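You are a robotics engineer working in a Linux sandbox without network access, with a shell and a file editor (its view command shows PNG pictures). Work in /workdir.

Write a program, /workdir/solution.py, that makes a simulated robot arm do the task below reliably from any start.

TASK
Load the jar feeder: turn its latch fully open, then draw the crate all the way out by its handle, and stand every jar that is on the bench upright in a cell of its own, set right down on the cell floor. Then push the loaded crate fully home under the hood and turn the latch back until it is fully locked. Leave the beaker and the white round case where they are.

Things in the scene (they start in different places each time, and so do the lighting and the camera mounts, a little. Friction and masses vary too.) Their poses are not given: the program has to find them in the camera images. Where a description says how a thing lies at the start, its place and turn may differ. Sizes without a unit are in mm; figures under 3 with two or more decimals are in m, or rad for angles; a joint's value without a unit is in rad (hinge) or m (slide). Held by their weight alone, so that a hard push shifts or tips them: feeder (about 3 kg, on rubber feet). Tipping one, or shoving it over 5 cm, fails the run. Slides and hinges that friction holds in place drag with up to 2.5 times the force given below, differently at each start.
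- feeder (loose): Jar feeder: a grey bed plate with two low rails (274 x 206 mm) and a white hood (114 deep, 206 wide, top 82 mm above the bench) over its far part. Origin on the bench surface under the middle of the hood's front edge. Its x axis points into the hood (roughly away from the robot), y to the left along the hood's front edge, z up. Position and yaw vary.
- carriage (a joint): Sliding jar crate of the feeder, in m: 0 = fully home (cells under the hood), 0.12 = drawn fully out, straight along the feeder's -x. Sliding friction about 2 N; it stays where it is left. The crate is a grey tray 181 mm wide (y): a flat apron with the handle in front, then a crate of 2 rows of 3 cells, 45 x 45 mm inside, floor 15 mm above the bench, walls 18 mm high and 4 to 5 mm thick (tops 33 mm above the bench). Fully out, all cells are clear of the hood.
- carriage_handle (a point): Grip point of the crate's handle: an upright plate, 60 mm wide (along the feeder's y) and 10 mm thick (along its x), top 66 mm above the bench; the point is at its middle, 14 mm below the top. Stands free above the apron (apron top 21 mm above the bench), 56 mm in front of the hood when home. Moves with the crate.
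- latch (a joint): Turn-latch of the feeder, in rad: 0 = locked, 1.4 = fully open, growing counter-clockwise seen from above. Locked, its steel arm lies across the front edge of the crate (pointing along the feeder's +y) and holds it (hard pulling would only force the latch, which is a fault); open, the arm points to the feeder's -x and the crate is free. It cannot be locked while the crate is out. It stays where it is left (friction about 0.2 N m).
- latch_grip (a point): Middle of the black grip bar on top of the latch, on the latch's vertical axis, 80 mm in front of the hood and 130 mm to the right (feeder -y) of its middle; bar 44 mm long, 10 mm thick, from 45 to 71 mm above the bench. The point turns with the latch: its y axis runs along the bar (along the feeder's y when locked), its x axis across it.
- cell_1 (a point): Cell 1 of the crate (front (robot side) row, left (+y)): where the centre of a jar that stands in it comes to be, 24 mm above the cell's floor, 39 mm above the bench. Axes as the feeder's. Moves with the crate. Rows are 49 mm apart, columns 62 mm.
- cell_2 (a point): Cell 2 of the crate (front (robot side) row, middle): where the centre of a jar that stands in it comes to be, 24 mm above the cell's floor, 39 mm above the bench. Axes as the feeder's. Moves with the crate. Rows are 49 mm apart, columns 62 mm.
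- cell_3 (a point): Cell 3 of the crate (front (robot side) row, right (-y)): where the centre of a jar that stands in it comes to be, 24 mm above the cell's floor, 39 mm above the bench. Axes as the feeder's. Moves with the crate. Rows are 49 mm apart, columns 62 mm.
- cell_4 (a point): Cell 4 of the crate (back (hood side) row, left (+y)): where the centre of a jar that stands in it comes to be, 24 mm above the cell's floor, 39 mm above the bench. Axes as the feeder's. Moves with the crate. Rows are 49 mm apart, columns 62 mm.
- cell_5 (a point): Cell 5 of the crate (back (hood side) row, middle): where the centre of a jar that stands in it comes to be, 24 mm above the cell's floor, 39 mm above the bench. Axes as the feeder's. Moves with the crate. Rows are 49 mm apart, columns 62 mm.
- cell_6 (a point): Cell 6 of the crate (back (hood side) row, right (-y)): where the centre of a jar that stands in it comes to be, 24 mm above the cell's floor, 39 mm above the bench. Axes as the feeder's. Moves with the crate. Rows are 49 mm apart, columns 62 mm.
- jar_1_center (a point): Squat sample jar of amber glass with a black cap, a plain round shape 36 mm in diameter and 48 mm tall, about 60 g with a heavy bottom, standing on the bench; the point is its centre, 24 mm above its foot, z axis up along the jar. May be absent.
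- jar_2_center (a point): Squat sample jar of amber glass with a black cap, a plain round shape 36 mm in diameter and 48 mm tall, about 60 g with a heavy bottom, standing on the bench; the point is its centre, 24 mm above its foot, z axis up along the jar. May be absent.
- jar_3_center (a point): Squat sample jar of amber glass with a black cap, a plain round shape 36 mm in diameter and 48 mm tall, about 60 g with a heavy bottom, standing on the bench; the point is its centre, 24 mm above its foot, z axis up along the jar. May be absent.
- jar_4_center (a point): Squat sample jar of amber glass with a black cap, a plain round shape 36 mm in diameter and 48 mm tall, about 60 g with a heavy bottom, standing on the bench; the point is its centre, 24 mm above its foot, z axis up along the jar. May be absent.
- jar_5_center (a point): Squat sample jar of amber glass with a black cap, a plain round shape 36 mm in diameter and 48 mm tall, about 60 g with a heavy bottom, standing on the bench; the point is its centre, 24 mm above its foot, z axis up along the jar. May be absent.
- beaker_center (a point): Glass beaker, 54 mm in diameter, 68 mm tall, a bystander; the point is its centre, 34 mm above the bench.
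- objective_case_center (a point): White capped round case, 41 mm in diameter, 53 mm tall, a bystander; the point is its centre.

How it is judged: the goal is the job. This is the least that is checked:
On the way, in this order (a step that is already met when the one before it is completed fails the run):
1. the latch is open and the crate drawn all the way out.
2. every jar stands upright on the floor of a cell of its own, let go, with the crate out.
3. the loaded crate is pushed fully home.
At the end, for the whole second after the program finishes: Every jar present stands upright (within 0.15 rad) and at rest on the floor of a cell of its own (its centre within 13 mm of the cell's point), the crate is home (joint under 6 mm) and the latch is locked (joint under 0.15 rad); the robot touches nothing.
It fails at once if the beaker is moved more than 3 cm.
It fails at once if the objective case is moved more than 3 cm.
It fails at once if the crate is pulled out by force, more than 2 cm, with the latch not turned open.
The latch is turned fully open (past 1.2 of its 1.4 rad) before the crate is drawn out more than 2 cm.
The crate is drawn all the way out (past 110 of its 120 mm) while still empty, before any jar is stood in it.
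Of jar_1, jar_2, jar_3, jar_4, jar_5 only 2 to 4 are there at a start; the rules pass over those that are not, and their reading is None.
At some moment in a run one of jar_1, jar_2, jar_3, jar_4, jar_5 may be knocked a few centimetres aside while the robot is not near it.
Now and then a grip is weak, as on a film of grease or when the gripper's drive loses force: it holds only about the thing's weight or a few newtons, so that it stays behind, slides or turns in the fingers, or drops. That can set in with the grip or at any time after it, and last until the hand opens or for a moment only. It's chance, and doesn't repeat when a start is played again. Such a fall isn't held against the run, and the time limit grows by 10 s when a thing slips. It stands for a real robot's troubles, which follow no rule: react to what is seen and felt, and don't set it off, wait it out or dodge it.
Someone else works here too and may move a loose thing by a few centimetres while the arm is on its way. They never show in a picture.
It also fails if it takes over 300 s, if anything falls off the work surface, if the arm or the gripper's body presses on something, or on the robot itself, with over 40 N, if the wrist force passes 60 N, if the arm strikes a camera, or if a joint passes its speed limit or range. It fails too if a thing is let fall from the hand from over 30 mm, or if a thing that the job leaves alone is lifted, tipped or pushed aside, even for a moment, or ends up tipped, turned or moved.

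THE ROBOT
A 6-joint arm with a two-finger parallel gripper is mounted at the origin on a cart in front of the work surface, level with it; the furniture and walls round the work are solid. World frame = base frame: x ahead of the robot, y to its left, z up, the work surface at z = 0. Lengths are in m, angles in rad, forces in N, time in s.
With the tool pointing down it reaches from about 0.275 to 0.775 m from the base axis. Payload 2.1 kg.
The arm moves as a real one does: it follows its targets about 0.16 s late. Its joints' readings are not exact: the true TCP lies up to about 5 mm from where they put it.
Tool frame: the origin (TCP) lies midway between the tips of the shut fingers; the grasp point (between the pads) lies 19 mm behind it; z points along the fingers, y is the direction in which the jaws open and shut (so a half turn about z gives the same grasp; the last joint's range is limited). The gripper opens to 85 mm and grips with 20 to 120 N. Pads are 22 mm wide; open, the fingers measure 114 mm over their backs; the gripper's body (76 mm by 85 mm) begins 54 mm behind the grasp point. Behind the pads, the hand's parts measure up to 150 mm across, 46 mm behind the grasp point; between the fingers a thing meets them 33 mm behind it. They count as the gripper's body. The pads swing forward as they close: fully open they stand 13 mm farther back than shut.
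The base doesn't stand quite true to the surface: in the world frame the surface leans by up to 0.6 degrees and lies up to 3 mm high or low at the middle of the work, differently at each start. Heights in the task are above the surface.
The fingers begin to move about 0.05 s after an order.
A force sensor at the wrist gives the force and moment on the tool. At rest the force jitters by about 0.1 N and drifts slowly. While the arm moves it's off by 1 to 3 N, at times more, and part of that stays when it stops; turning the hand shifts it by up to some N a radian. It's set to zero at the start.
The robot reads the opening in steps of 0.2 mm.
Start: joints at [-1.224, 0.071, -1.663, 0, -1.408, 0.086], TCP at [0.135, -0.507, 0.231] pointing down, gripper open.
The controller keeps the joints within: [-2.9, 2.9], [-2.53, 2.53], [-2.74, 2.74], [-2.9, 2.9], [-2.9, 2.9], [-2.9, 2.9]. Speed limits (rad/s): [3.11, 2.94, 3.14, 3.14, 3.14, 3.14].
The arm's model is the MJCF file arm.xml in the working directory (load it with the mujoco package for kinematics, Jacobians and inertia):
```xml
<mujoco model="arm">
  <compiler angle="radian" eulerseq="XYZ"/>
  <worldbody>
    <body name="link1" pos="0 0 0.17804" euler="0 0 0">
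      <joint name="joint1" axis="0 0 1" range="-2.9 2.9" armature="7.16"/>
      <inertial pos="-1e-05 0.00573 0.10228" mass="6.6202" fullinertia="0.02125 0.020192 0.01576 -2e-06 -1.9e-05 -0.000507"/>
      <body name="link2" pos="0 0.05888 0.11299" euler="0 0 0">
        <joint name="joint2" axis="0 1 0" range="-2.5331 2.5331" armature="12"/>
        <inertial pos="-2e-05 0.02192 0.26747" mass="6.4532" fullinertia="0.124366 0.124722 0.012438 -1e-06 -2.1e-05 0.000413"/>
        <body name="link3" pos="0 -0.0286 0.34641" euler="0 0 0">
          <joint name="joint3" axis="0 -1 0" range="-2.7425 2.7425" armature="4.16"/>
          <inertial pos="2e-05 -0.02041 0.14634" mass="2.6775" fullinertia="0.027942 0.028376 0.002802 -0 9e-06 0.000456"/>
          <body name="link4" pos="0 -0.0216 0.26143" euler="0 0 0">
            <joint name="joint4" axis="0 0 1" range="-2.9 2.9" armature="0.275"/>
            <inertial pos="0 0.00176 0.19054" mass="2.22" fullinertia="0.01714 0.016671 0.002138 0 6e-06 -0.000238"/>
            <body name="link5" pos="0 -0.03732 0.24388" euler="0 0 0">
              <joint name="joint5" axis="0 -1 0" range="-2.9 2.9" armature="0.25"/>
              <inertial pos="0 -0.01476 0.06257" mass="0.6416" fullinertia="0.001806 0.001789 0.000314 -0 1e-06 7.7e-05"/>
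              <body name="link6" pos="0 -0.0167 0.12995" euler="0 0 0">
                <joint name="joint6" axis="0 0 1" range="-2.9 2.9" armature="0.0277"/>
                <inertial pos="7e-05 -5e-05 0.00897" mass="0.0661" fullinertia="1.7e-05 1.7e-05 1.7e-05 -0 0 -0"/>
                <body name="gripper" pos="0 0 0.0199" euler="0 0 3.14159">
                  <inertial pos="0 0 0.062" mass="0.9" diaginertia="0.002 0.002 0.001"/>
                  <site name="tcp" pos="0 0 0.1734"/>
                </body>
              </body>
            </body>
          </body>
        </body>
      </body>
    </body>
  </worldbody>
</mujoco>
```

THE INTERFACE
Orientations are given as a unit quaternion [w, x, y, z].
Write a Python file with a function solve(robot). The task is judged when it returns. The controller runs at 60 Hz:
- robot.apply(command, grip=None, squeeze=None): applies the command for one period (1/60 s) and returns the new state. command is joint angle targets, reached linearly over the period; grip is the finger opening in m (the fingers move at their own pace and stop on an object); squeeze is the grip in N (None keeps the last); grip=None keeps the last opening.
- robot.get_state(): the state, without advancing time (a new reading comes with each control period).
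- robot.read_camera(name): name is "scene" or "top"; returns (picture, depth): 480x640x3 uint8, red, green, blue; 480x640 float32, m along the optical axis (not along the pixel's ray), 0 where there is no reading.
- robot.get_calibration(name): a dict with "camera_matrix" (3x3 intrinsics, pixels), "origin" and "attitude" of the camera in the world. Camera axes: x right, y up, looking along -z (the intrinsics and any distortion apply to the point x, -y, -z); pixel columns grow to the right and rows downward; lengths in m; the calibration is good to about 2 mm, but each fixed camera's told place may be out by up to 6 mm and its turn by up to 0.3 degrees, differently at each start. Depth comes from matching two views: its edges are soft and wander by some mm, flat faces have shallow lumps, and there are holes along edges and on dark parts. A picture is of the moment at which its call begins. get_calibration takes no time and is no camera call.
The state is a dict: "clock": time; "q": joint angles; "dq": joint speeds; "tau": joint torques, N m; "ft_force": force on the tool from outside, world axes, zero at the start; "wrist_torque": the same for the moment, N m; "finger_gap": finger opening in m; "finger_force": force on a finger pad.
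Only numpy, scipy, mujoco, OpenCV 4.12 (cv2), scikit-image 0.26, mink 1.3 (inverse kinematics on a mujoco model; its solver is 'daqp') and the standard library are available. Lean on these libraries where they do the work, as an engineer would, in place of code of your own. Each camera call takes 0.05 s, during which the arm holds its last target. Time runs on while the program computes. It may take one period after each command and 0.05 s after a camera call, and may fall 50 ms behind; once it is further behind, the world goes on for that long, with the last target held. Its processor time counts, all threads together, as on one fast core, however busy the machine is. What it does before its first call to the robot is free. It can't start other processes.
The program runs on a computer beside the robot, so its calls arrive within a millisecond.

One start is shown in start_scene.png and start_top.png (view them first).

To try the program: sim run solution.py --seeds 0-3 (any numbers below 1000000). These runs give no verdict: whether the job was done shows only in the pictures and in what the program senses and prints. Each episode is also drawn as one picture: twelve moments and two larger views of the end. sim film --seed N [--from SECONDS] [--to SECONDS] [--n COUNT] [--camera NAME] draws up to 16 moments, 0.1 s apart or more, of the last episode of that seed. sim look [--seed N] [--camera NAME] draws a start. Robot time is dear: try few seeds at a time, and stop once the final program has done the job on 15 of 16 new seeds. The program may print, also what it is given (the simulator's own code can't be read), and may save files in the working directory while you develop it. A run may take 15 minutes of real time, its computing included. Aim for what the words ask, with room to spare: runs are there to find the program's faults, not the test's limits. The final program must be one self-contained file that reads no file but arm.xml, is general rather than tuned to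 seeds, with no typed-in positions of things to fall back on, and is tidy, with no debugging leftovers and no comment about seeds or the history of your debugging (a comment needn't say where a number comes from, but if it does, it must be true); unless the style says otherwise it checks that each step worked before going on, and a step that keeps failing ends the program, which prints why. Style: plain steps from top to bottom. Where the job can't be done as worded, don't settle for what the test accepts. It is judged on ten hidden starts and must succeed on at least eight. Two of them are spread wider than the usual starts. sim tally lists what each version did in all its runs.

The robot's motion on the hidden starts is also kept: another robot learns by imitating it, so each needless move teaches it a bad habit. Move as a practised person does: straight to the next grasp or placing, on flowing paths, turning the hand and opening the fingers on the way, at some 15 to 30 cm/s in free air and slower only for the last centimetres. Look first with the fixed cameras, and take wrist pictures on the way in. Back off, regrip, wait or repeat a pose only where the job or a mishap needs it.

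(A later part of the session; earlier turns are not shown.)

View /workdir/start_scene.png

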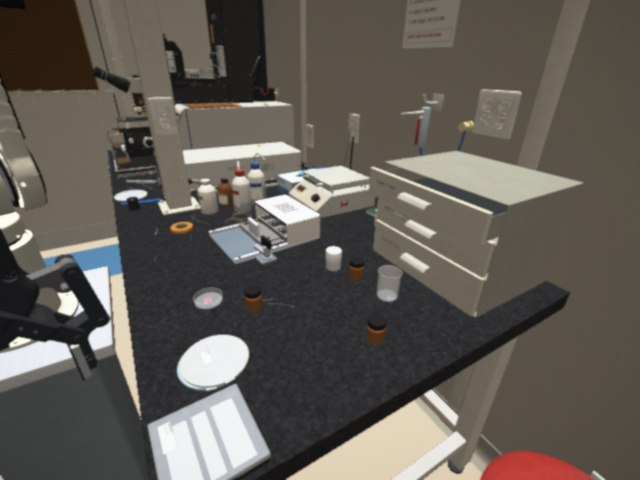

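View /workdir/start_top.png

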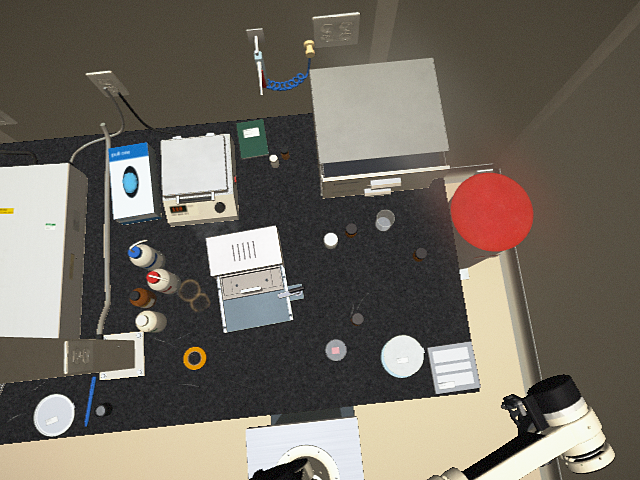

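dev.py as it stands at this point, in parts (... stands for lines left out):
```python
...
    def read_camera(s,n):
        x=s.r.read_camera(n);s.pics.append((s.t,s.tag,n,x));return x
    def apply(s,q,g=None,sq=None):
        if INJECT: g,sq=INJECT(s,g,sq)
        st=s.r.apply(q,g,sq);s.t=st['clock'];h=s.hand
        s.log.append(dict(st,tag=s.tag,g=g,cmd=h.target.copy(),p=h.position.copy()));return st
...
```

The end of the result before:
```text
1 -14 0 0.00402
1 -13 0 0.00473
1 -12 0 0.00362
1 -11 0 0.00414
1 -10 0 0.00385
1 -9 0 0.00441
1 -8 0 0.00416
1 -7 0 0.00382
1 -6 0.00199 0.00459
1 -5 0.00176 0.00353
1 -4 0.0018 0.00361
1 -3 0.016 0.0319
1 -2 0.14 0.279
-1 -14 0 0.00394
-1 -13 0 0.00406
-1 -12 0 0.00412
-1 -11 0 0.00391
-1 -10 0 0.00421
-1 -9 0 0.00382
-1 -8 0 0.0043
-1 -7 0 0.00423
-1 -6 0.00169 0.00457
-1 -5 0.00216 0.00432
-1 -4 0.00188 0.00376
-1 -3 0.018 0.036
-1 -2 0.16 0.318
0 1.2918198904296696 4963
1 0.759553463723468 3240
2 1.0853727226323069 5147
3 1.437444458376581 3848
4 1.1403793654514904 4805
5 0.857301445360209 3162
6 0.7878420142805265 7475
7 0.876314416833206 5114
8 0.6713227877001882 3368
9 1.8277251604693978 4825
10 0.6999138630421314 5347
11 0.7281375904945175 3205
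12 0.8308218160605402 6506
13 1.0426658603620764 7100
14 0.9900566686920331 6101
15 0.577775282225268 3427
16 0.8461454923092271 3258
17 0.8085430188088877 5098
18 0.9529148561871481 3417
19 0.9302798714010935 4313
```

```bash
cd /workdir; python - <<'E'
s=open('dev.py').read()
s=s.replace("        if INJECT:","""        h=s.hand;s.hist=getattr(s,'hist',[])[-5:]+[(q.copy(),h.target.copy(),h.turn.as_quat(),h.task.transform_target_to_world.wxyz_xyz.copy())]
        if len(s.hist)>1 and abs(q-s.hist[-2][0]).max()>.12 and s.tag!='twist':
            print('JUMP',s.t,s.tag,[[x.tolist() for x in r] for r in s.hist[-3:]]);raise RuntimeError
        if INJECT:""")
open('dev.py','w').write(s)
E
sim run dev.py --seeds 14 | tail -25
```

```text
        if not (pick_jar(hand, bench) and place_jar(hand, bench)):
                                          ~~~~~~~~~^^^^^^^^^^^^^
      File "/workdir/dev.py", line 27, in g
        try: r=f(*a,**k)
               ~^^^^^^^^
      File "/workdir/solution.py", line 870, in place_jar
        arrived = hand.travel(goal, hand.facing(bench.feeder[2] + np.pi / 2, goal),
                              max(bench.clear_height(hand.target, goal, -foot[2]), HANDLE_TOP - foot[2]),
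                              glance=glance, landing=((0.020, 0.06), (0.002, 0.02)),
                              watch=lambda: touched() or not holds_jar(hand))
      File "/workdir/solution.py", line 513, in travel
        self.step(point + blend * change, start * Rotation.from_rotvec(np.interp(time, times, turned) * swing),
        ~~~~~~~~~^^^^^^^^^^^^^^^^^^^^^^^^^^^^^^^^^^^^^^^^^^^^^^^^^^^^^^^^^^^^^^^^^^^^^^^^^^^^^^^^^^^^^^^^^^^^^^
                  grip=opening if time >= times[first] else None)
                  ^^^^^^^^^^^^^^^^^^^^^^^^^^^^^^^^^^^^^^^^^^^^^^^
      File "/workdir/solution.py", line 432, in step
        self.sense(self.robot.apply(self.commanded.q.copy(), grip, squeeze))
                   ~~~~~~~~~~~~~~~~^^^^^^^^^^^^^^^^^^^^^^^^^^^^^^^^^^^^^^^^
      File "/workdir/dev.py", line 15, in apply
        print('JUMP',s.t,s.tag,[[x.tolist() for x in r] for r in s.hist[-3:]]);raise RuntimeError
                                                                               ^^^^^^^^^^^^^^^^^^
    RuntimeError
    key 3410840
seed 14 drawn, picture: /workdir/pics/film_31_14.png
1 run
```

```bash
cd /workdir; python lg.py 3639170 0.2:4.8:9 35.2:36.5:4; cat > v7.py <<'E'
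import pickle,cv2,numpy as np,sys
ims=[]
for k in sys.argv[1:]:
  d=pickle.load(open(f'data/run_{k}.pkl','rb'));print([(round(p[0],1),p[1],p[2]) for p in d['pics']])
  ims+=[cv2.resize(p[3][0][165:285,200:320,::-1],None,fx=4,fy=4,interpolation=cv2.INTER_CUBIC) for p in d['pics'] if p[1]=='place_jar' and p[2]=='scene'][:4]
cv2.imwrite('pics/zoom.png',np.vstack([np.hstack(ims[:4]),np.hstack(ims[4:8])]))
E
python v7.py 3436461 3639170
```

View /workdir/pics/zoom.png

```text
reach_bar 0.21 [ 133.6 -506.7  230.2] [ 0.  -0.  -1.1] g None 85.4 0.0 [0.  0.1 0. ] 0.00
reach_bar 0.36 [ 133.6 -506.7  247. ] [ -0.1   0.2 -16.4] g None 85.4 0.0 [ 0.2  0.2 -0.9] -0.00
reach_bar 0.51 [ 133.6 -506.7  283.5] [ -0.2   0.4 -36.8] g None 85.4 0.0 [-0.3 -0.2 -0.8] 0.01
reach_bar 0.66 [ 133.7 -506.7  322.4] [ -0.2  -0.3 -41.1] g None 85.4 0.0 [ 0.3 -0.  -1. ] -0.00
reach_bar 0.81 [ 139.4 -498.5  345.8] [ -5.4  -8.7 -27. ] g 40.0 85.4 0.0 [-0.5 -0.7  0.8] 0.00
reach_bar 0.96 [ 157.1 -473.1  359.1] [-17.9 -26.  -16.4] g 40.0 68.6 0.0 [-1.  -0.5 -0.2] 0.00
reach_bar 1.11 [ 181.1 -438.7  361.3] [-24.8 -36.7  -4.2] g 40.0 46.5 0.0 [-0.1 -0.3  0.3] 0.00
reach_bar 1.26 [ 205.1 -404.3  361.3] [-25.4 -37.8   0.8] g 40.0 40.0 0.0 [ 0.6 -0.7  0.7] 0.00
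reach_bar 1.41 [ 229.1 -369.8  361.3] [-25.3 -37.7   1.6] g 40.0 40.0 0.0 [-0.5 -0.1 -0.2] 0.01
reach_bar 1.56 [ 253.1 -335.4  361.3] [-25.3 -37.6   1.6] g 40.0 40.0 0.0 [ 0.1 -0.9  1. ] 0.00
reach_bar 1.71 [ 277.2 -300.9  361.3] [-25.2 -37.6   1.6] g 40.0 40.0 0.0 [-1.   0.1 -0.1] 0.01
reach_bar 1.86 [ 301.2 -266.4  361.3] [-25.2 -37.5   1.6] g 40.0 40.0 0.0 [-0.5 -0.2 -0.1] 0.01
reach_bar 2.01 [ 325.2 -232.   361.3] [-25.3 -37.5   1.6] g 40.0 40.0 0.0 [ 0.1 -0.1 -0.5] 0.00
reach_bar 2.16 [ 349.2 -197.5  361.3] [-25.4 -37.6   1.6] g 40.0 40.0 0.0 [0.2 0.2 0.2] 0.01
reach_bar 2.31 [ 373.2 -163.1  361.3] [-26.1 -37.4   1.4] g 40.0 40.0 0.0 [0.  0.3 0.1] 0.00
reach_bar 2.46 [ 397.3 -128.6  361.3] [-26.5 -37.5   1.5] g 40.0 40.0 0.0 [ 0.  -0.3  0.3] 0.00
reach_bar 2.61 [421.3 -94.2 361.3] [-26.6 -37.7   1.5] g 40.0 40.0 0.0 [ 0.1 -0.1  0.8] 0.00
reach_bar 2.76 [445.3 -59.7 361.2] [-26.6 -37.7   1.6] g 40.0 40.0 0.0 [ 0.  -0.3 -0.6] 0.01
reach_bar 2.91 [468.4 -26.6 354.9] [-25.7 -36.5   7.7] g 40.0 40.0 0.0 [-0.7 -0.  -0.2] -0.00
reach_bar 3.11 [480.7  -8.9 337.5] [ -9.8 -13.4  13.9] g 40.0 40.0 0.0 [ 0.9  1.1 -0. ] 0.01
reach_bar 3.26 [482.9  -5.9 308. ] [-2.7 -4.2 30.2] g 40.0 40.0 0.0 [0.2 0.2 1.5] 0.00
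reach_bar 3.41 [482.9  -5.9 266.2] [ 0.2 -1.  44.3] g 40.0 40.0 0.0 [-0.1  0.7  1.1] -0.00
reach_bar 3.56 [482.9  -5.9 224.2] [ 0.4 -0.8 47. ] g 40.0 40.0 0.0 [-0.1 -1.  -0.3] -0.00
reach_bar 3.71 [482.9  -5.9 182.2] [ 0.5 -0.8 47.4] g 40.0 40.0 0.0 [-0.2 -0.2  0.1] -0.00
reach_bar 3.86 [482.9  -5.9 140.2] [ 0.7 -0.8 47.5] g 40.0 40.0 0.0 [ 0.1  0.1 -0.1] 0.01
reach_bar 4.01 [482.9  -5.9  98.5] [ 0.8 -0.8 47.2] g 40.0 40.0 0.0 [ 0.   0.  -0.1] -0.00
reach_bar 4.16 [482.9  -5.9  69.9] [ 0.6 -0.8 34.6] g 40.0 40.0 0.0 [ 0.3  0.2 -0.8] -0.00
reach_bar 4.31 [482.9  -5.9  56.2] [-0.4 -0.9 18.3] g 40.0 40.0 0.0 [-0.   0.4 -0.3] 0.00
pinch 4.46 [482.9  -5.9  54. ] [-0.1 -0.6  5.4] g None 40.0 0.0 [ 0.1  0.1 -0.7] 0.01
pinch 4.61 [482.9  -5.9  54. ] [ 0.2 -0.2  1.3] g 36.0 38.4 0.0 [ 0.  -0.2  0.2] 0.01
pinch 4.76 [482.9  -5.9  54. ] [ 0.5 -0.   1. ] g 30.0 32.2 0.0 [ 0.  -0.2  0.3] 0.01

place_jar 35.21 [565.9 170.8  57.9] [-0.1 -1.2 11.7] g None 35.5 12.4 [-0.3  0.5 -1.3] -0.01
place_jar 35.27 [565.9 170.8  53.9] [ 0.  -0.9 10.5] g None 35.5 12.4 [-0.8  0.1 -0.8] -0.01
place_jar 35.34 [565.9 170.8  49.9] [ 0.4 -0.5 10.5] g None 35.5 12.4 [-0.4  0.1 -0.6] -0.02
place_jar 35.41 [565.9 170.8  47.5] [ 0.6 -0.3  9. ] g None 35.5 12.4 [-0.1  0.1 -0.8] -0.02
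place_jar 35.48 [565.9 170.8  46.3] [ 0.4 -0.2  6.3] g None 35.5 12.4 [-0.3  0.1 -0.9] -0.01
place_jar 35.54 [565.9 170.8  45.8] [ 0.1 -0.2  3.7] g None 35.5 12.4 [-0.5  0.1 -1.2] -0.01
place_jar 35.61 [565.9 170.8  45. ] [-0.  -0.1  2.4] g None 35.5 12.3 [-0.3  0.1 -1.1] -0.01
place_jar 35.67 [565.9 170.8  43.9] [ 0.1 -0.1  2.5] g None 35.5 12.3 [-0.4 -0.1 -0.8] -0.01
place_jar 35.74 [565.9 170.8  42.9] [0.2 0.  2.8] g None 35.5 12.3 [-0.5 -0.  -0.6] -0.01
place_jar 35.81 [565.9 170.8  41.8] [0.3 0.1 3. ] g None 35.5 12.3 [-0.5  0.  -0.8] -0.01
place_jar 35.88 [565.9 170.8  40.7] [0.2 0.1 3. ] g None 35.5 12.3 [-0.7  0.2 -0.6] -0.02
place_jar 35.94 [565.9 170.8  39.7] [0.2 0.1 2.9] g None 35.5 12.3 [-0.5 -0.2  1.3] -0.01
place_jar 36.01 [565.9 170.8  38.6] [0.2 0.1 3. ] g None 35.5 12.4 [-0.5 -0.1  1.3] -0.02
place_jar 36.08 [565.9 170.8  37.5] [0.2 0.1 2.9] g None 35.5 12.4 [-0.7  0.2  1.6] -0.02
place_jar 36.14 [565.9 170.8  36.5] [0.2 0.  2.8] g None 35.5 12.3 [-0.5  0.5  1.5] -0.02
place_jar 36.21 [565.9 170.8  35.4] [0.2 0.  2.8] g None 35.7 12.4 [-0.3  0.5  1.6] -0.01
place_jar 36.27 [565.9 170.8  34.3] [0.1 0.1 2.7] g None 35.7 12.4 [-0.3  0.5  1.6] -0.02
place_jar 36.34 [566.  170.8  36.6] [ 0.   0.  -0.1] g 50.0 35.3 29.5 [-3.6 -0.4 22.1] -0.02
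place_jar 36.41 [566.  170.8  36.6] [-0.   0.  -0.4] g 50.0 41.1 0.0 [-0.1  0.1  0.7] -0.01
reach_bar 36.48 [566.  170.8  37.8] [-0.1  0.  -1.8] g None 49.6 0.0 [-0.5 -0.1  0. ] -0.01

[(0, '', 'top'), (0, '', 'scene'), (2.3, 'reach_bar', 'scene'), (5.9, '', 'top'), (5.9, '', 'scene'), (7.1, 'reach_bar', 'scene'), (10.1, '', 'top'), (10.1, '', 'scene'), (12.3, 'pick_jar', 'scene'), (15.7, 'place_jar', 'scene'), (18.1, 'pick_jar', 'scene'), (20.3, 'place_jar', 'scene'), (22.9, 'pick_jar', 'scene'), (25.8, 'place_jar', 'scene'), (28.8, 'pick_jar', 'scene'), (31.5, 'place_jar', 'scene'), (34.2, 'reach_bar', 'scene'), (35.5, '', 'top'), (37.2, '', 'top'), (37.2, '', 'scene'), (38.5, 'reach_bar', 'scene'), (41.6, '', 'top'), (41.6, '', 'scene'), (42.3, 'end', 'top'), (42.3, 'end', 'scene')]
[(0, '', 'top'), (0, '', 'scene'), (3.0, 'reach_bar', 'scene'), (7.5, '', 'top'), (7.5, '', 'scene'), (8.7, 'reach_bar', 'scene'), (11.6, '', 'top'), (11.6, '', 'scene'), (14.1, 'pick_jar', 'scene'), (17.3, 'place_jar', 'scene'), (20.3, 'pick_jar', 'scene'), (23.2, 'place_jar', 'scene'), (26.2, 'pick_jar', 'scene'), (29.5, 'place_jar', 'scene'), (32.2, 'pick_jar', 'scene'), (34.7, 'place_jar', 'scene'), (37.8, 'reach_bar', 'scene'), (39.1, '', 'top'), (40.7, '', 'top'), (40.7, '', 'scene'), (42.2, 'reach_bar', 'scene'), (45.2, '', 'top'), (45.2, '', 'scene'), (46.0, 'end', 'top'), (46.0, 'end', 'scene')]
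```

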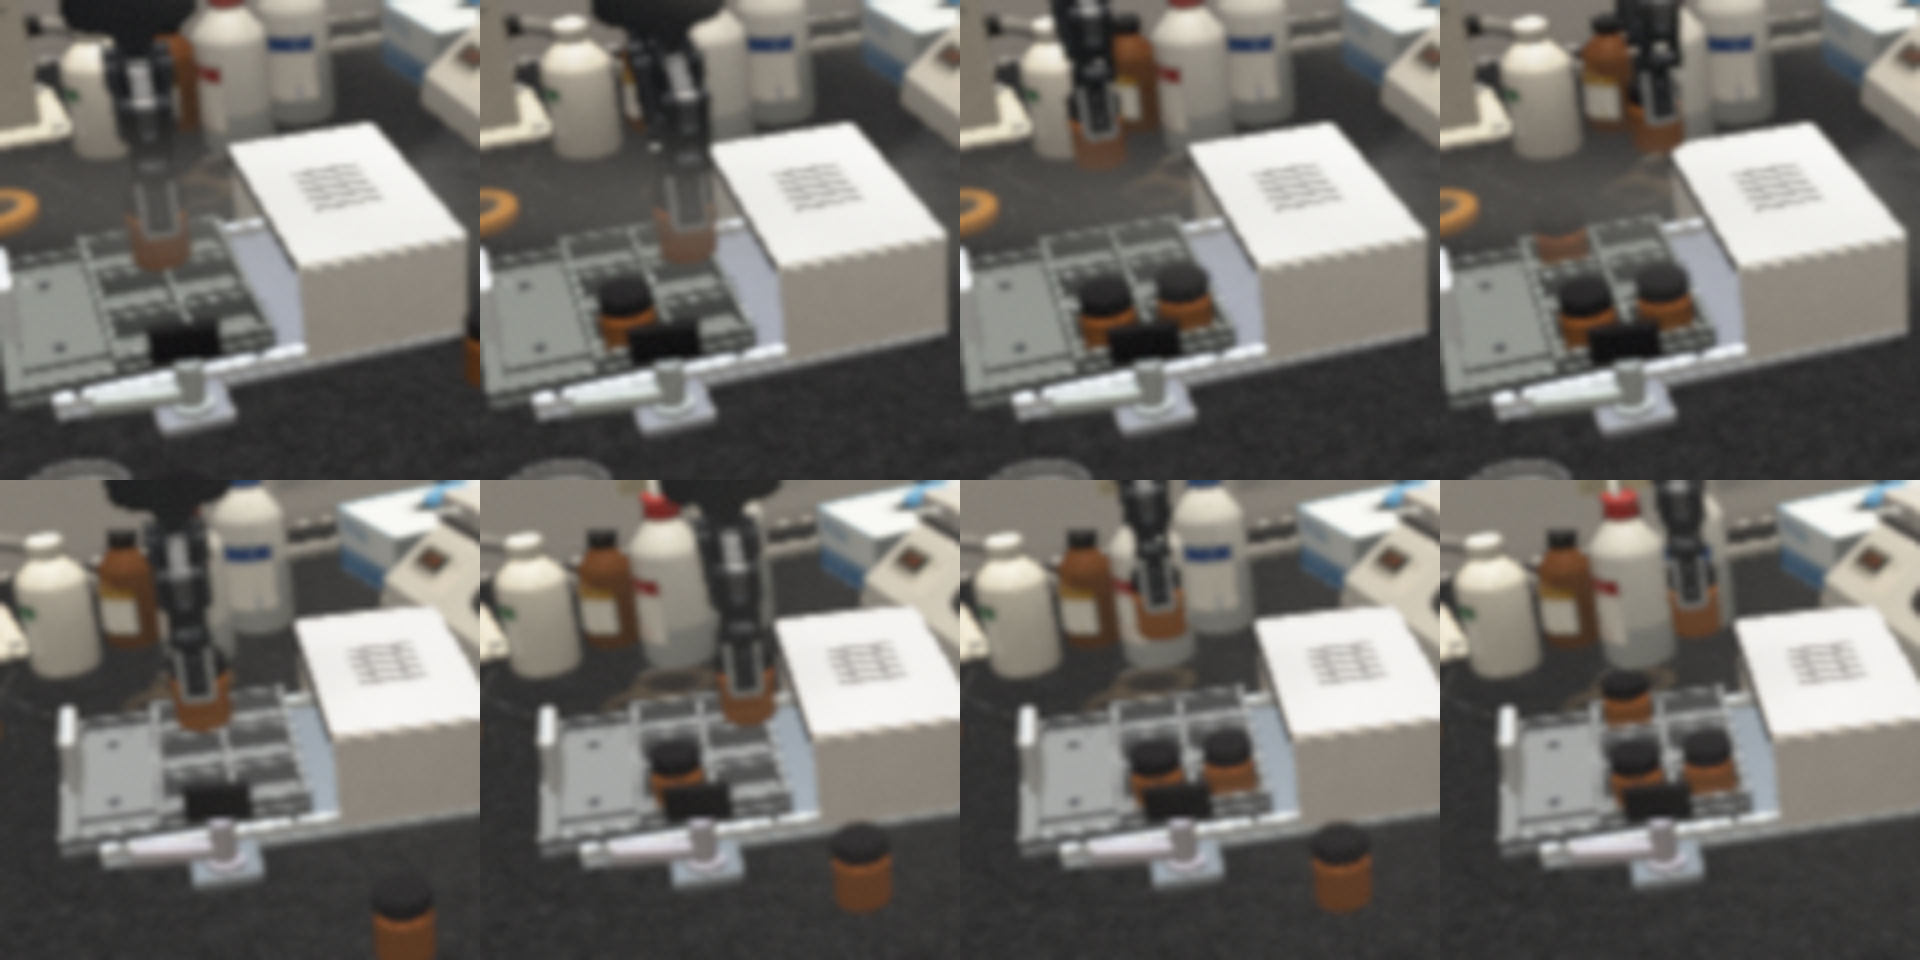

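```bash
cd /workdir; python - <<'E'
s=open('solution.py').read()
def rep(a,b,n=1):
    global s
    assert s.count(a)>=1,a
    s=s.replace(a,b)
def between(a,b,new):
    global s
    i=s.index(a);j=s.index(b,i) if b else len(s);s=s[:i]+new+s[j:]

# colour
rep('''        red, green, blue = np.median(colours[on], axis=0)
        self.tint = (red - blue) / (red + green + blue)
''','''        light = np.median(colours[on], axis=0)
        self.white_balance = (light.mean() / light).astype(np.float32)
''')
rep("in_reach(points) & (abs(points[..., 2]) < 0.02)","in_reach(points) & (abs(points[..., 2]) < 0.02)")
between("        red, green, blue = cv2.split","    def points(",'''        self.grey = cv2.cvtColor(picture, cv2.COLOR_RGB2GRAY).astype(np.float32)

''')
between("    def amber(self","    def window(",'''    def amber(self, where=np.s_[:, :]):
        """How amber the pixels are under this light, and which of them clearly are."""
        red, green, blue = np.moveaxis(self.picture[where] * self.camera.white_balance, -1, 0)
        strength = np.minimum(red - green, 3 * (green - blue))
        return strength, strength > 0.12 * self.grey[where] + 5

''')
rep("amber, is_amber = view.amber(window).ravel(), view.is_amber(window)","amber, is_amber = view.amber(window)")
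rep("use, is_amber = use.ravel(), is_amber.ravel()","use, amber, is_amber = use.ravel(), amber.ravel(), is_amber.ravel()")
rep("np.percentile(amber[is_amber & use], 40)","np.percentile(amber[is_amber & use], 50)")
rep("view.is_amber().astype(np.uint8), np.ones((2, 2), np.uint8))","view.amber()[1].astype(np.uint8), np.ones((3, 3), np.uint8))")

# feeder fit with a score
rep('''    Returns a function that gives, for any pose, the misfit in pixels at each point found.
''','''    Returns a function that gives, for any pose, the misfit in pixels at each point found,
    and the number of points that are in plain view.
''')
rep("    return lambda pose: ((camera.project(to_bench(pose, points)) - targets) * normals).sum(1)\n",
    "    return lambda pose: ((camera.project(to_bench(pose, points)) - targets) * normals).sum(1), (~hidden).sum()\n")
between("def fit_feeder(","# ---------------------------------------------------------------------------- finding jars",'''def fit_feeder(views, feeder, spans=(7, 4, 2.5, 2)):
    """Refine the feeder's pose on its edges. Returns it and the share of the edges that agree."""
    for span in spans:
        misfits, in_view = zip(*(match_edges(view, feeder, span) for view in views))
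        if sum(len(misfit(feeder)) for misfit in misfits) < 30:
            return feeder, 0.0
        fit = least_squares(lambda pose: np.concatenate([misfit(pose) for misfit in misfits]),
                            feeder, loss="cauchy", f_scale=span / 6, max_nfev=12)
        feeder = fit.x
    return feeder, (abs(fit.fun) < 0.7).sum() / sum(in_view)


''')

between("def top_height(","# ---------------------------------------------------------------------------- the hand",'''def top_height(view, foot):
    """Height of what the view shows on top of a jar standing at `foot`; None if that is hidden."""
    points = view.points(view.window(foot + JAR_HEIGHT * UP, 0.02)).reshape(-1, 3)
    heights = points[(np.linalg.norm(flat(points - foot), axis=1) < 0.011) & (points[:, 2] < 0.088), 2]
    return np.median(heights) if len(heights) >= 6 else None


def jars_by_amber(view, amber):
    """The jars standing on the bench, found by their amber sides."""
    for clump in clumps(amber):
        if not 0.021 < np.percentile(clump[:, 2], 90) < 0.040:
            continue
        face = flat(np.median(clump, axis=0))
        guess = Jar(face + 0.017 * unit(flat(face - view.camera.origin)), UP)
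        jar = fit_jar(Patch(view, guess.centre), guess, np.eye(3)[:2])
        if jar and np.linalg.norm(jar.foot - guess.foot) < 0.010:
            top = top_height(view, jar.foot)
            if top is not None and abs(top - JAR_HEIGHT) < 0.006:
                yield jar


def jars_by_lid(view):
    """The jars standing on the bench, found less exactly as dark discs that stand free at their height."""
    points = view.points(np.nonzero(view.grey < 115))
    for lid in clumps(points[(abs(points[:, 2] - JAR_HEIGHT) < 0.007) & in_reach(points)]):
        foot = flat(np.percentile(lid, [5, 95], axis=0).mean(0))
        spread = np.sqrt(np.linalg.eigvalsh(np.cov(lid[:, :2].T)))
        window = view.window(foot + JAR_HEIGHT * UP, 0.04)
        near, grey = view.points(window), view.grey[window]
        radius = np.linalg.norm(flat(near - foot), axis=2)
        middle, ring = radius < 0.011, (radius > 0.027) & (radius < 0.04)
        if (0.006 < spread[0] and spread[1] < 0.0115 and middle.sum() >= 12
                and abs(np.median(near[middle, 2]) - JAR_HEIGHT) < 0.006 and np.median(grey[middle]) < 115
                and (near[ring, 2] > 0.025).sum() < 0.5 * middle.sum()):
            yield Jar(foot, UP)


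def cap_misfit(view, jar):
    """Share of the visible cap on which the view fails to show something dark at the right distance."""
    camera = view.camera
    points = jar.rims(AMBER_HEIGHT + 0.004, JAR_HEIGHT - 0.003)
    outward = np.cross(np.cross(jar.axis, points - jar.foot), jar.axis) / JAR_RADIUS
    facing = outward @ unit(camera.origin - jar.centre) > 0.4
    points = np.vstack([points[facing], jar.foot + JAR_HEIGHT * jar.axis]) if facing.any() else points
    columns, rows = np.clip(camera.project(points).round().astype(int), 0, [639, 479]).T
    depth = view.depth[rows, columns]
    beyond = (depth > 0) & (depth > (points - camera.origin) @ camera.axes[:, 2] + 0.014)
    return np.mean(beyond | (view.grey[rows, columns] > 115) | view.amber((rows, columns))[1])


def locate_fallen(views, clump):
    """Pose of the jar that a clump of amber belongs to, however it lies."""
    start = np.median(clump, axis=0) - 0.008 * UP
    patches = [patch for view in views if (patch := Patch(view, start)).area >= 12]

    def posed(pose):
        heading, lean = pose[3:] / 30
        axis = yawed(heading).apply([np.sin(lean), 0, np.cos(lean)])
        return Jar(start + pose[:3] / 1000 - axis * AMBER_HEIGHT / 2, axis)

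    def misfit(pose):
        jar = posed(pose)
        along = (clump - jar.foot) @ jar.axis
        aside = np.linalg.norm(np.cross(clump - jar.foot, jar.axis), axis=1)
        off_surface = np.maximum(aside - JAR_RADIUS, abs(along - JAR_HEIGHT / 2) - JAR_HEIGHT / 2)
        below_bench = min(jar.rims(0, JAR_HEIGHT)[:, 2].min(), 0)
        return np.concatenate([patch.misfit(jar) for patch in patches] + [40 * off_surface, [1000 * below_bench]])

    options = []
    for heading, lean in product(np.arange(6) * np.pi / 3, (0.6, np.pi / 2)):
        fit = least_squares(misfit, [0, 0, 0, 30 * heading, 30 * lean], x_scale=3.0, ftol=3e-3, max_nfev=20)
        jar = posed(fit.x)
        options.append((fit.fun @ fit.fun / len(clump) + 0.3 * sum(cap_misfit(view, jar) for view in views), jar))
    return min(options, key=lambda option: option[0])[1]


''')

between("def pointing_down(","def line(",'''def pointing_down(yaw, place):
    """Tool orientation with the fingers down and the jaws opening along `yaw`.

    Of the two that do, it is the one that leaves the last joint in its range over `place`.
    """
    yaw = yaw - np.pi / 2
    twist = yaw - np.arctan2(place[1], place[0])
    if abs(twist) > 2.6:
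        yaw -= np.sign(twist) * np.pi
    return yawed(yaw) * Rotation.from_rotvec([np.pi, 0, 0])


''')
rep('''    top = clear + 0.02
    corners''','''    top = clear + min(0.02, 0.001 + 0.2 * np.linalg.norm(flat(end - start)))
    corners''')
rep("max(top - 0.04, start[2])","max(2 * clear - top, start[2])");rep("max(top - 0.04, end[2])","max(2 * clear - top, end[2])")
between("    def facing(","    def recalibrate(","")
rep('''        self.sense(robot.get_state())
''','''        self.limits = [mink.ConfigurationLimit(model),
                       mink.VelocityLimit(model, {f"joint{n}": 2.5 for n in range(1, 7)})]
        self.sense(robot.get_state())
''')
rep('''        self.target, self.turn = self.position, self.rotation
''','''        self.target, self.turn = self.start = self.position, self.rotation
''')
between("        for _ in range(2):\n            self.commanded.integrate","        self.sense(self.robot.apply",'''        for _ in range(2):
            speeds = mink.solve_ik(self.commanded, [self.task], DT, "daqp", 1e-5, limits=self.limits)
            self.commanded.integrate_inplace(speeds, DT)
        if np.abs(self.task.compute_error(self.commanded) * [1, 1, 1, 0.05, 0.05, 0.05]).max() > 0.01:
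            raise Stop("the arm cannot follow its path")
''')
rep('''        self.step(self.position, self.rotation)

''','''        self.step(self.position, self.rotation)

    def wait(self, seconds):
        for _ in range(round(seconds / DT)):
            self.step()

''')
rep("change, time, ahead = np.zeros(3), 0.0, 0.0","change, time = np.zeros(3), 0.0")
between("    def glide(","def hand_clearance",'''    def glide(self, goal, speed, watch=None, turn=None):
        """Go straight to `goal`, turning on the way if asked. Returns False as soon as watch() is true."""
        path, distance = resample(line(self.target, goal))
        times = timetable(distance, np.full(len(path), speed), ACCELERATION)
        start = self.turn
        swing = np.zeros(3) if turn is None else (start.inv() * turn).as_rotvec()
        times *= max(1, 1.5 * np.linalg.norm(swing) / times[-1])
        for time in np.arange(DT, times[-1] + DT, DT):
            self.step(np.array([np.interp(time, times, column) for column in path.T]),
                      start * Rotation.from_rotvec(smoothstep(time / times[-1]) * swing))
            if watch and watch():
                return False
        return True


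''')
rep('''def hand_clearance(points''','''def distance_from_line(points, start, end):
    """Horizontal distance of the points from the stretch between two places."""
    way = flat(end - start)
    share = np.clip(flat(points - start) @ way / (way @ way + 1e-9), 0, 1)
    return np.linalg.norm(flat(points - start) - share[:, None] * way, axis=1)


def hand_clearance(points''')

between("        rough = find_hood([camera.first","        self.feeder = np.mean",'''        views = [camera.first for camera in self.cameras]
        rough = find_hood(views)
        if rough is None:
            raise Stop("the feeder's hood is not to be seen")
        poses, agreement = zip(*(fit_feeder([view], rough) for view in views))
        if min(agreement) < 0.5:
            raise Stop("the feeder's edges are not to be seen")
''')
between("        self.latch, self.crate, self.filled =","    def at(self",'''        self.latch, self.crate, self.filled = LOCKED, HOME, set()

        self.jars, self.count = [], 0
        self.survey(views[::-1])
        if not self.jars:
            raise Stop("no jar is to be seen")
        self.other_amber = self.off_jars(np.vstack([amber_points(view) for view in views]), 0.07)

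        # The rest is clutter, save the parked hand. Thin, glassy things look lower than they are.
        points = self.top.first.points(np.s_[::2, ::2]).reshape(-1, 3)
        parked = (points[:, 0] < 0.28) & (points[:, 2] > 0.12)
        points = points[in_reach(points, 0.95) & (points[:, 2] > 0.022) & (points[:, 2] < 0.4) & ~parked]
        self.clutter = self.off_jars(points[~self.on_feeder(points, 0.012)], 0.03)
        self.clutter[:, 2] += np.minimum(0.5 * self.clutter[:, 2], 0.022)

    def off_jars(self, points, margin):
        """The points that are not within `margin` of a jar, on the bench or in a cell."""
        feet = [jar.foot for jar in self.jars] + [self.at(CELLS[cell]) for cell in self.filled]
        return points[KDTree(np.reshape(feet, (-1, 3))[:, :2]).query(points[:, :2])[0] > margin]

    def on_feeder(self, points, margin=0.0):
        x, y, _ = to_feeder(self.feeder, points).T
        front = min(-0.160, HANDLE_GRIP[0] - 0.010 - self.crate)
        bed = (x > front - margin) & (x < HOOD_DEPTH + margin) & (abs(y) < HOOD_WIDTH / 2 + margin)
        return bed | (np.hypot(x - LATCH_GRIP[0], y - LATCH_GRIP[1]) < 0.025 + margin)

''')
rep('''        points, way = self.obstacles(), flat(end - start)
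        share = np.clip(flat(points - start) @ way / (way @ way + 1e-9), 0, 1)
        aside = np.linalg.norm(flat(points - start) - share[:, None] * way, axis=1)
''','''        points = self.obstacles()
        aside = distance_from_line(points, start, end)
''')
between("    def track_feeder(","# ---------------------------------------------------------------------------- latch and crate",'''    def look(self):
        """Bring everything up to date with both cameras; returns their views."""
        views = [self.scene.look(), self.top.look()]
        self.track_feeder(views)
        self.survey(views[:1])
        return views

    def glance(self):
        """The same with one picture, unless that shows the feeder to have been moved."""
        view = self.scene.look()
        pose, agreement = fit_feeder([view], self.feeder, (2.5,))
        if agreement < 0.7 or np.abs((pose - self.feeder) * [1, 1, 0.1]).max() > 0.003:
            self.track_feeder([view, self.top.look()])
        return view

    def track_feeder(self, views):
        """Measure the feeder's pose afresh. If it is hidden, it is taken to be where it was."""
        fits = [fit_feeder(views, self.feeder, (3, 2))]
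        if fits[0][1] < 0.75:
            fits += [fit_feeder(views, start) for start in (self.feeder, find_hood(views)) if start is not None]
        pose, agreement = max(fits, key=lambda fit: fit[1])
        if agreement > 0.6:
            self.feeder = pose

    def survey(self, views):
        """Find the jars that stand on the bench, and see which cells hold one. The scene view comes first."""
        self.jars = []
        for jar in chain(jars_by_amber(views[0], amber_points(views[0])), *map(jars_by_lid, views)):
            if not self.on_feeder(jar.foot) and len(self.off_jars(jar.foot[None], 0.025)):
                self.jars.append(jar)
        if self.crate == OUT:
            for cell, floor in CELLS.items():
                top = top_height(views[0], self.at(floor))
                if top is not None and abs(top - FLOOR - JAR_HEIGHT) > 0.010:
                    self.filled.discard(cell)
        self.count = max(self.count, len(self.jars) + len(self.filled))

    def stray_amber(self, views):
        """The largest clump of amber that is neither a known jar nor was there at the start, or None."""
        amber = self.off_jars(np.vstack([amber_points(view) for view in views]), 0.024)
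        return next(clumps(amber[KDTree(self.other_amber).query(amber)[0] > 0.015]), None)

    def is_loaded(self):
        return not self.jars and len(self.filled) == self.count


''')
rep("from itertools import product","from itertools import chain, product")

between("def reach_bar(","def pinch(",'''def reach_bar(hand, bench, place, yaw, opening):
    """Bring the open fingers down astride a bar. place() and `yaw` go with the feeder."""
    def glance():
        bench.survey([bench.glance()])
        return place()

    for _ in range(TRIES):
        goal = place()
        if hand.travel(goal, pointing_down(bench.feeder[2] + yaw, goal), bench.clear_height(hand.target, goal),
                       opening, glance, watch=hand.bump_watch(10)):
            return
        print("The feeder is not where it was: aiming again.")
    raise Stop("the fingers cannot get round the bar")


def reach_handle(hand, bench):
    reach_bar(hand, bench, lambda: bench.handle(bench.crate), 0.0, 0.028)


''')
rep('''    def wait(self, seconds):''','''    def bump_watch(self, limit):
        """A watch that halts the hand once it is pushed up by `limit` more than now."""
        rest = min(self.force[2], 3)

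        def bumped():
            if self.force[2] - rest < limit:
                return False
            self.halt()
            return True
        return bumped

    def wait(self, seconds):''')
rep("max(hand.gap - BAR, 0) / 2","max(hand.gap - BAR - 0.0005, 0) / 2")
rep('''    reach_bar(hand, bench, lambda: bench.at(LATCH_GRIP), bench.latch,
              0.040 if goal == OPEN else 0.028, then=goal - bench.latch)
''','''    reach_bar(hand, bench, lambda: bench.at(LATCH_GRIP), bench.latch, 0.040 if goal == OPEN else 0.028)
''')
rep("    bench.track_feeder()\n    hand.recal","    bench.look()\n    hand.recal")
rep("        bench.track_feeder()\n","        bench.look()\n")
rep("> length - 0.004","> length - 0.006");rep("@ way) < 0.004:","@ way) < 0.005:")
rep('''    """Slide the crate by its handle to its stop at `goal`."""
    reach_bar(hand, bench, lambda: bench.handle(bench.crate), 0.0, 0.028)
''','''    """With the fingers astride the handle, slide the crate to its stop at `goal`."""
''')
between("    def glance():\n        nonlocal jar","def holds_jar",'''    def glance():
        nonlocal jar
        bench.survey([bench.scene.look()])
        jar = nearest(jar.foot)
        return jar and jar.foot + JAR_GRIP * UP

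    jar = nearest(bench.scene.origin)
    for _ in range(TRIES):
        goal = jar.foot + JAR_GRIP * UP
        yaw, opening = plan_grasp(bench, jar)
        if hand.travel(goal, pointing_down(yaw, goal), bench.clear_height(hand.target, goal), opening, glance,
                       watch=hand.bump_watch(8)):
            hand.settle(0.005)
            hand.close(25)
            bench.jars = [other for other in bench.jars if other is not jar]
            return holds_jar(hand)
        if jar is None:
            break
        print("The jar is not where it was: aiming again.")
    return False


''')
between("def place_jar(",None,'''def place_jar(hand, bench):
    """Stand the held jar on the floor of a free cell and let go. Returns False if it is lost on the way."""
    cell, foot = free_cell(bench), -JAR_GRIP * UP

    def hover():
        return bench.at(CELLS[cell] + nudge) - foot + 0.004 * UP

    def glance():
        nonlocal foot, rest
        tip, rotation = hand.position, hand.rotation
        seen = jar_in_hand(bench.glance(), tip, rotation)
        foot, rest = foot if seen is None else seen, hand.force[2]
        return hover()

    def over_floor():
        return hand.position[2] + foot[2] - FLOOR

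    def touched():
        # In a weak grip the jar slides up the fingers and gives hardly any force.
        return hand.force[2] - rest > (3.5 if over_floor() > -0.002 else 1.2) or over_floor() < -0.007

    def watch():
        return touched() or not holds_jar(hand)

    for nudge in np.array([(0, 0, 0), (0, 0, 0), (0, 1, 0), (0, -1, 0), (1, 0, 0), (-1, 0, 0)]) * 0.004:
        rest, goal = np.inf, hover()
        clear = max(bench.clear_height(hand.target, goal, -foot[2]), HANDLE_TOP - foot[2])
        if hand.travel(goal, pointing_down(bench.feeder[2] + np.pi / 2, goal), clear, glance=glance,
                       landing=((0.020, 0.06), (0.002, 0.02)), watch=watch):
            hand.glide(hand.target - 0.020 * UP, 0.014, watch)
        if not holds_jar(hand):
            return False
        if touched():
            hand.halt()
            if over_floor() < (WALL_TOP - FLOOR) / 2:
                hand.step(grip=0.050)
                bench.survey([bench.scene.look()])
                bench.filled.add(cell)
                hand.open(0.050)
                return True
        print("The jar is not over the cell: aiming again.")
    raise Stop(f"the jar will not go into cell {cell}")


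def free_spot(bench, top_view):
    """A bare place on the bench with room beside it for the leaning hand, and the way the fingers then point."""
    points, obstacles = top_view.points(), bench.obstacles()
    bumps = ndimage.maximum_filter(abs(ndimage.median_filter(points[..., 2], 5)), 21)
    spots = flat(points[::6, ::6][bumps[::6, ::6] < 0.007])
    spots = spots[in_reach(spots, 0.62) & ~in_reach(spots, 0.42) & (abs(spots[:, 1]) < 0.5 * spots[:, 0])]
    options = []
    for spot in spots:
        left = np.cross(UP, unit(spot))
        room = distance_from_line(obstacles, spot, spot - 0.18 * left).min()
        options.append((min(room, 0.11), -np.linalg.norm(spot - flat(bench.feeder)), spot, left))
    if not options:
        raise Stop("there is no room to stand the fallen jar up")
    return max(options, key=lambda option: option[:2])[2:]


def stand_up(hand, bench, jar, top_view):
    """Take a fallen jar from above and set it on the bench, near enough upright for its heavy bottom to right it."""
    spot, left = free_spot(bench, top_view)
    heading = np.arctan2(jar.axis[1], jar.axis[0])
    swing = (np.arctan2(left[1], left[0]) - heading + np.pi) % (2 * np.pi) - np.pi
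    # This half turn of the grasp leaves the last joint room for the swing.
    yaw = np.arctan2(spot[1], spot[0]) + np.pi / 2 + np.copysign(np.pi / 2, swing) - swing
    grasp = jar.centre + 0.003 * flat(jar.axis) - 0.010 * UP
    if bench.on_feeder(grasp) and to_feeder(bench.feeder, grasp)[0] > -OUT - 0.02:
        grasp[2] = max(grasp[2], WALL_TOP + 0.004)
    obstacles = bench.obstacles()
    opening = max((0.064, 0.056, 0.048), key=lambda size: min(hand_clearance(obstacles, grasp, yaw, size), 0.004))
    turn = pointing_down(yaw, spot)
    clear = max(bench.clear_height(hand.target, grasp), jar.centre[2] + 0.045)
    hand.travel(grasp, turn, clear, opening, landing=((0.035, 0.04),), watch=hand.bump_watch(6))
    hand.settle(0.003)
    hand.close(40)
    if not holds_jar(hand):
        return

    upright = yawed(swing) * turn
    roll = np.clip(np.arccos(jar.axis[2]) - np.radians(20), 0, np.radians(68))
    leaning = Rotation.from_rotvec(roll * unit(spot)) * upright
    hanging = -(leaning * turn.inv()).apply(jar.rims(0, JAR_HEIGHT) - hand.position)[:, 2].min()
    above = spot + max(bench.clear_height(hand.target, spot, 0.03), 0.1) * UP

    def lost():
        return not holds_jar(hand)

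    if (hand.travel(above, upright, above[2] - 0.001, watch=lost)
            and hand.glide(spot + (hanging + 0.015) * UP, 0.1, lost, leaning)):
        hand.settle(0.002)
        hand.glide(hand.target - 0.03 * UP, 0.014, hand.bump_watch(3))
    hand.open(0.07)
    hand.wait(0.4)
    hand.glide(hand.target + 0.06 * UP, 0.15)
    hand.glide(flat(hand.target) + 0.13 * UP, 0.15, turn=upright)


def find_lost_jar(hand, bench):
    """With the arm out of the cameras' way, find the jar that is not accounted for, and stand it up if need be."""
    start, turn = hand.start
    hand.travel(start, turn, bench.clear_height(hand.target, start), landing=())
    hand.settle(0.003)
    views = bench.look()
    bench.survey(views)
    if bench.jars:
        return
    clump = bench.stray_amber(views)
    if clump is None:
        raise Stop("a jar is nowhere to be seen")
    jar = locate_fallen(views, clump)
    for cell, floor in CELLS.items():
        if jar.axis[2] > 0.9 and np.linalg.norm(jar.centre - bench.at(floor) - JAR_HEIGHT / 2 * UP) < 0.009:
            bench.filled.add(cell)
            return
    print("A jar has fallen over: standing it up.")
    stand_up(hand, bench, jar, views[1])


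def look_again(hand, bench):
    """After a mishap, clear the fingers, let things come to rest and see how they stand."""
    hand.open(0.062)
    hand.glide(flat(hand.target) + max(hand.target[2], 0.09) * UP, SPEED)
    hand.wait(0.4)
    bench.survey([bench.glance()])


def load_jars(hand, bench):
    """Stand every jar in a cell of its own."""
    for _ in range(len(CELLS) + 2 * TRIES):
        if bench.is_loaded():
            return
        if len(bench.jars) + len(bench.filled) < bench.count and not bench.jars:
            find_lost_jar(hand, bench)
            look_again(hand, bench)
        elif not (pick_jar(hand, bench) and place_jar(hand, bench)):
            print("The jar is not in the hand: looking for it.")
            look_again(hand, bench)
    raise Stop("the jars keep getting away")


# ---------------------------------------------------------------------------- the job

def solve(robot):
    model = mujoco.MjModel.from_xml_path("arm.xml")
    try:
        bench = Bench(robot)
        hand = Hand(robot, model, bench.plane)

        turn_latch(hand, bench, OPEN)

        reach_handle(hand, bench)
        slide_crate(hand, bench, OUT)

        # The picture on the way to the handle shows whether every jar stands in its cell.
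        for _ in range(TRIES):
            load_jars(hand, bench)
            reach_handle(hand, bench)
            if bench.is_loaded():
                break
        else:
            raise Stop("the jars do not stay in their cells")
        slide_crate(hand, bench, HOME)

        turn_latch(hand, bench, LOCKED)

        hand.glide(hand.target + 0.06 * UP, SPEED)
        hand.settle(0.003)
        print(f"Done: jars in cells {sorted(bench.filled)}, crate home, latch locked.")
    except Stop as reason:
        print(f"Stopped: {reason}.")
''')
rep("def jar_in_hand(hand, view,","def jar_in_hand(view,")
open('solution.py','w').write(s)
E
wc -l solution.py
cat > t1.py <<'E'
import solution as S, numpy as np, time, pickle, glob
from dv import load
np.set_printoptions(suppress=True,precision=1,linewidth=200)
class Fake:
    def __init__(s,d): s.d=d
    def get_calibration(s,n): return s.d[n]['cal']
    def read_camera(s,n): return s.d[n]['frames'][0]
def from_run(k):
    d=pickle.load(open(k,'rb'));r=Fake({n:dict(cal=d['cal'][n],frames=[next(p[3] for p in d['pics'] if p[2]==n)]) for n in ('top','scene')});return d,S.Bench(r)
if __name__=='__main__':
  g=np.random.default_rng(0);D=[];T=[]
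  for i in range(20):
    t=time.process_time();b=S.Bench(Fake(load(i)));t1=time.process_time();v=b.scene.first;b.survey([v]);t2=time.process_time()
    A=list(S.jars_by_amber(v,S.amber_points(v)));L=list(S.jars_by_lid(v));U=list(S.jars_by_lid(b.top.first))
    for X,o in ((L,D),(U,T)):
      for j in X: o.append(min(((j.foot-a.foot)[:2]*1e3 for a in A),key=np.linalg.norm))
    bad=[0,0]
    for k in range(20):
      for n,c in enumerate(b.cameras):
        p,a=S.fit_feeder([c.first],b.feeder+g.uniform(-1,1,3)*[.014,.014,.05]);bad[n]+=np.abs((p-b.feeder)*[1,1,.1]).max()>.0015
    print(i,b.count,len(A),len(L),len(U),'agree',[round(S.fit_feeder([c.first],b.feeder)[1],2) for c in b.cameras],'bad',bad,'ms %.0f %.0f'%((t1-t)*1e3,(t2-t1)*1e3))
  for o in (D,T): o=np.array(o);k=np.linalg.norm(o,axis=1)<20;print(o[k].mean(0),o[k].std(0),o[~k])
E
python t1.py
```

```text
1117 solution.py
0 3 3 3 1 agree [np.float64(1.0), np.float64(0.99)] bad [np.int64(0), np.int64(0)] ms 251 200
1 2 2 2 2 agree [np.float64(1.0), np.float64(1.0)] bad [np.int64(0), np.int64(0)] ms 244 174
2 3 3 2 0 agree [np.float64(1.0), np.float64(0.98)] bad [np.int64(0), np.int64(0)] ms 263 221
3 2 2 2 1 agree [np.float64(1.0), np.float64(0.99)] bad [np.int64(0), np.int64(0)] ms 244 205
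4 3 3 3 1 agree [np.float64(0.99), np.float64(0.98)] bad [np.int64(0), np.int64(0)] ms 266 221
5 2 2 2 2 agree [np.float64(1.0), np.float64(0.96)] bad [np.int64(0), np.int64(0)] ms 298 188
6 4 4 4 1 agree [np.float64(1.0), np.float64(0.94)] bad [np.int64(0), np.int64(0)] ms 263 248
7 3 3 3 2 agree [np.float64(1.0), np.float64(0.98)] bad [np.int64(0), np.int64(0)] ms 256 187
8 2 2 2 0 agree [np.float64(0.99), np.float64(0.96)] bad [np.int64(0), np.int64(0)] ms 217 122
9 3 3 3 0 agree [np.float64(1.0), np.float64(0.98)] bad [np.int64(0), np.int64(0)] ms 244 190
10 3 3 3 1 agree [np.float64(0.99), np.float64(1.0)] bad [np.int64(0), np.int64(0)] ms 319 198
11 2 2 2 2 agree [np.float64(1.0), np.float64(0.99)] bad [np.int64(0), np.int64(0)] ms 254 172
12 4 4 4 2 agree [np.float64(0.99), np.float64(0.96)] bad [np.int64(0), np.int64(0)] ms 241 215
13 4 4 4 1 agree [np.float64(1.0), np.float64(0.9)] bad [np.int64(0), np.int64(0)] ms 293 255
14 4 4 4 4 agree [np.float64(0.99), np.float64(0.95)] bad [np.int64(0), np.int64(0)] ms 250 242
15 2 2 2 0 agree [np.float64(0.99), np.float64(0.92)] bad [np.int64(0), np.int64(0)] ms 231 190
16 2 2 2 1 agree [np.float64(0.99), np.float64(0.98)] bad [np.int64(0), np.int64(0)] ms 238 172
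17 3 3 3 2 agree [np.float64(1.0), np.float64(1.0)] bad [np.int64(0), np.int64(0)] ms 260 207
18 2 2 2 0 agree [np.float64(0.99), np.float64(0.98)] bad [np.int64(0), np.int64(0)] ms 247 119
19 3 3 3 0 agree [np.float64(1.0), np.float64(0.99)] bad [np.int64(0), np.int64(0)] ms 255 184
[-1.1 -3.4] [1.1 1.1] []
[-2.  -2.5] [2.9 2.6] []
```

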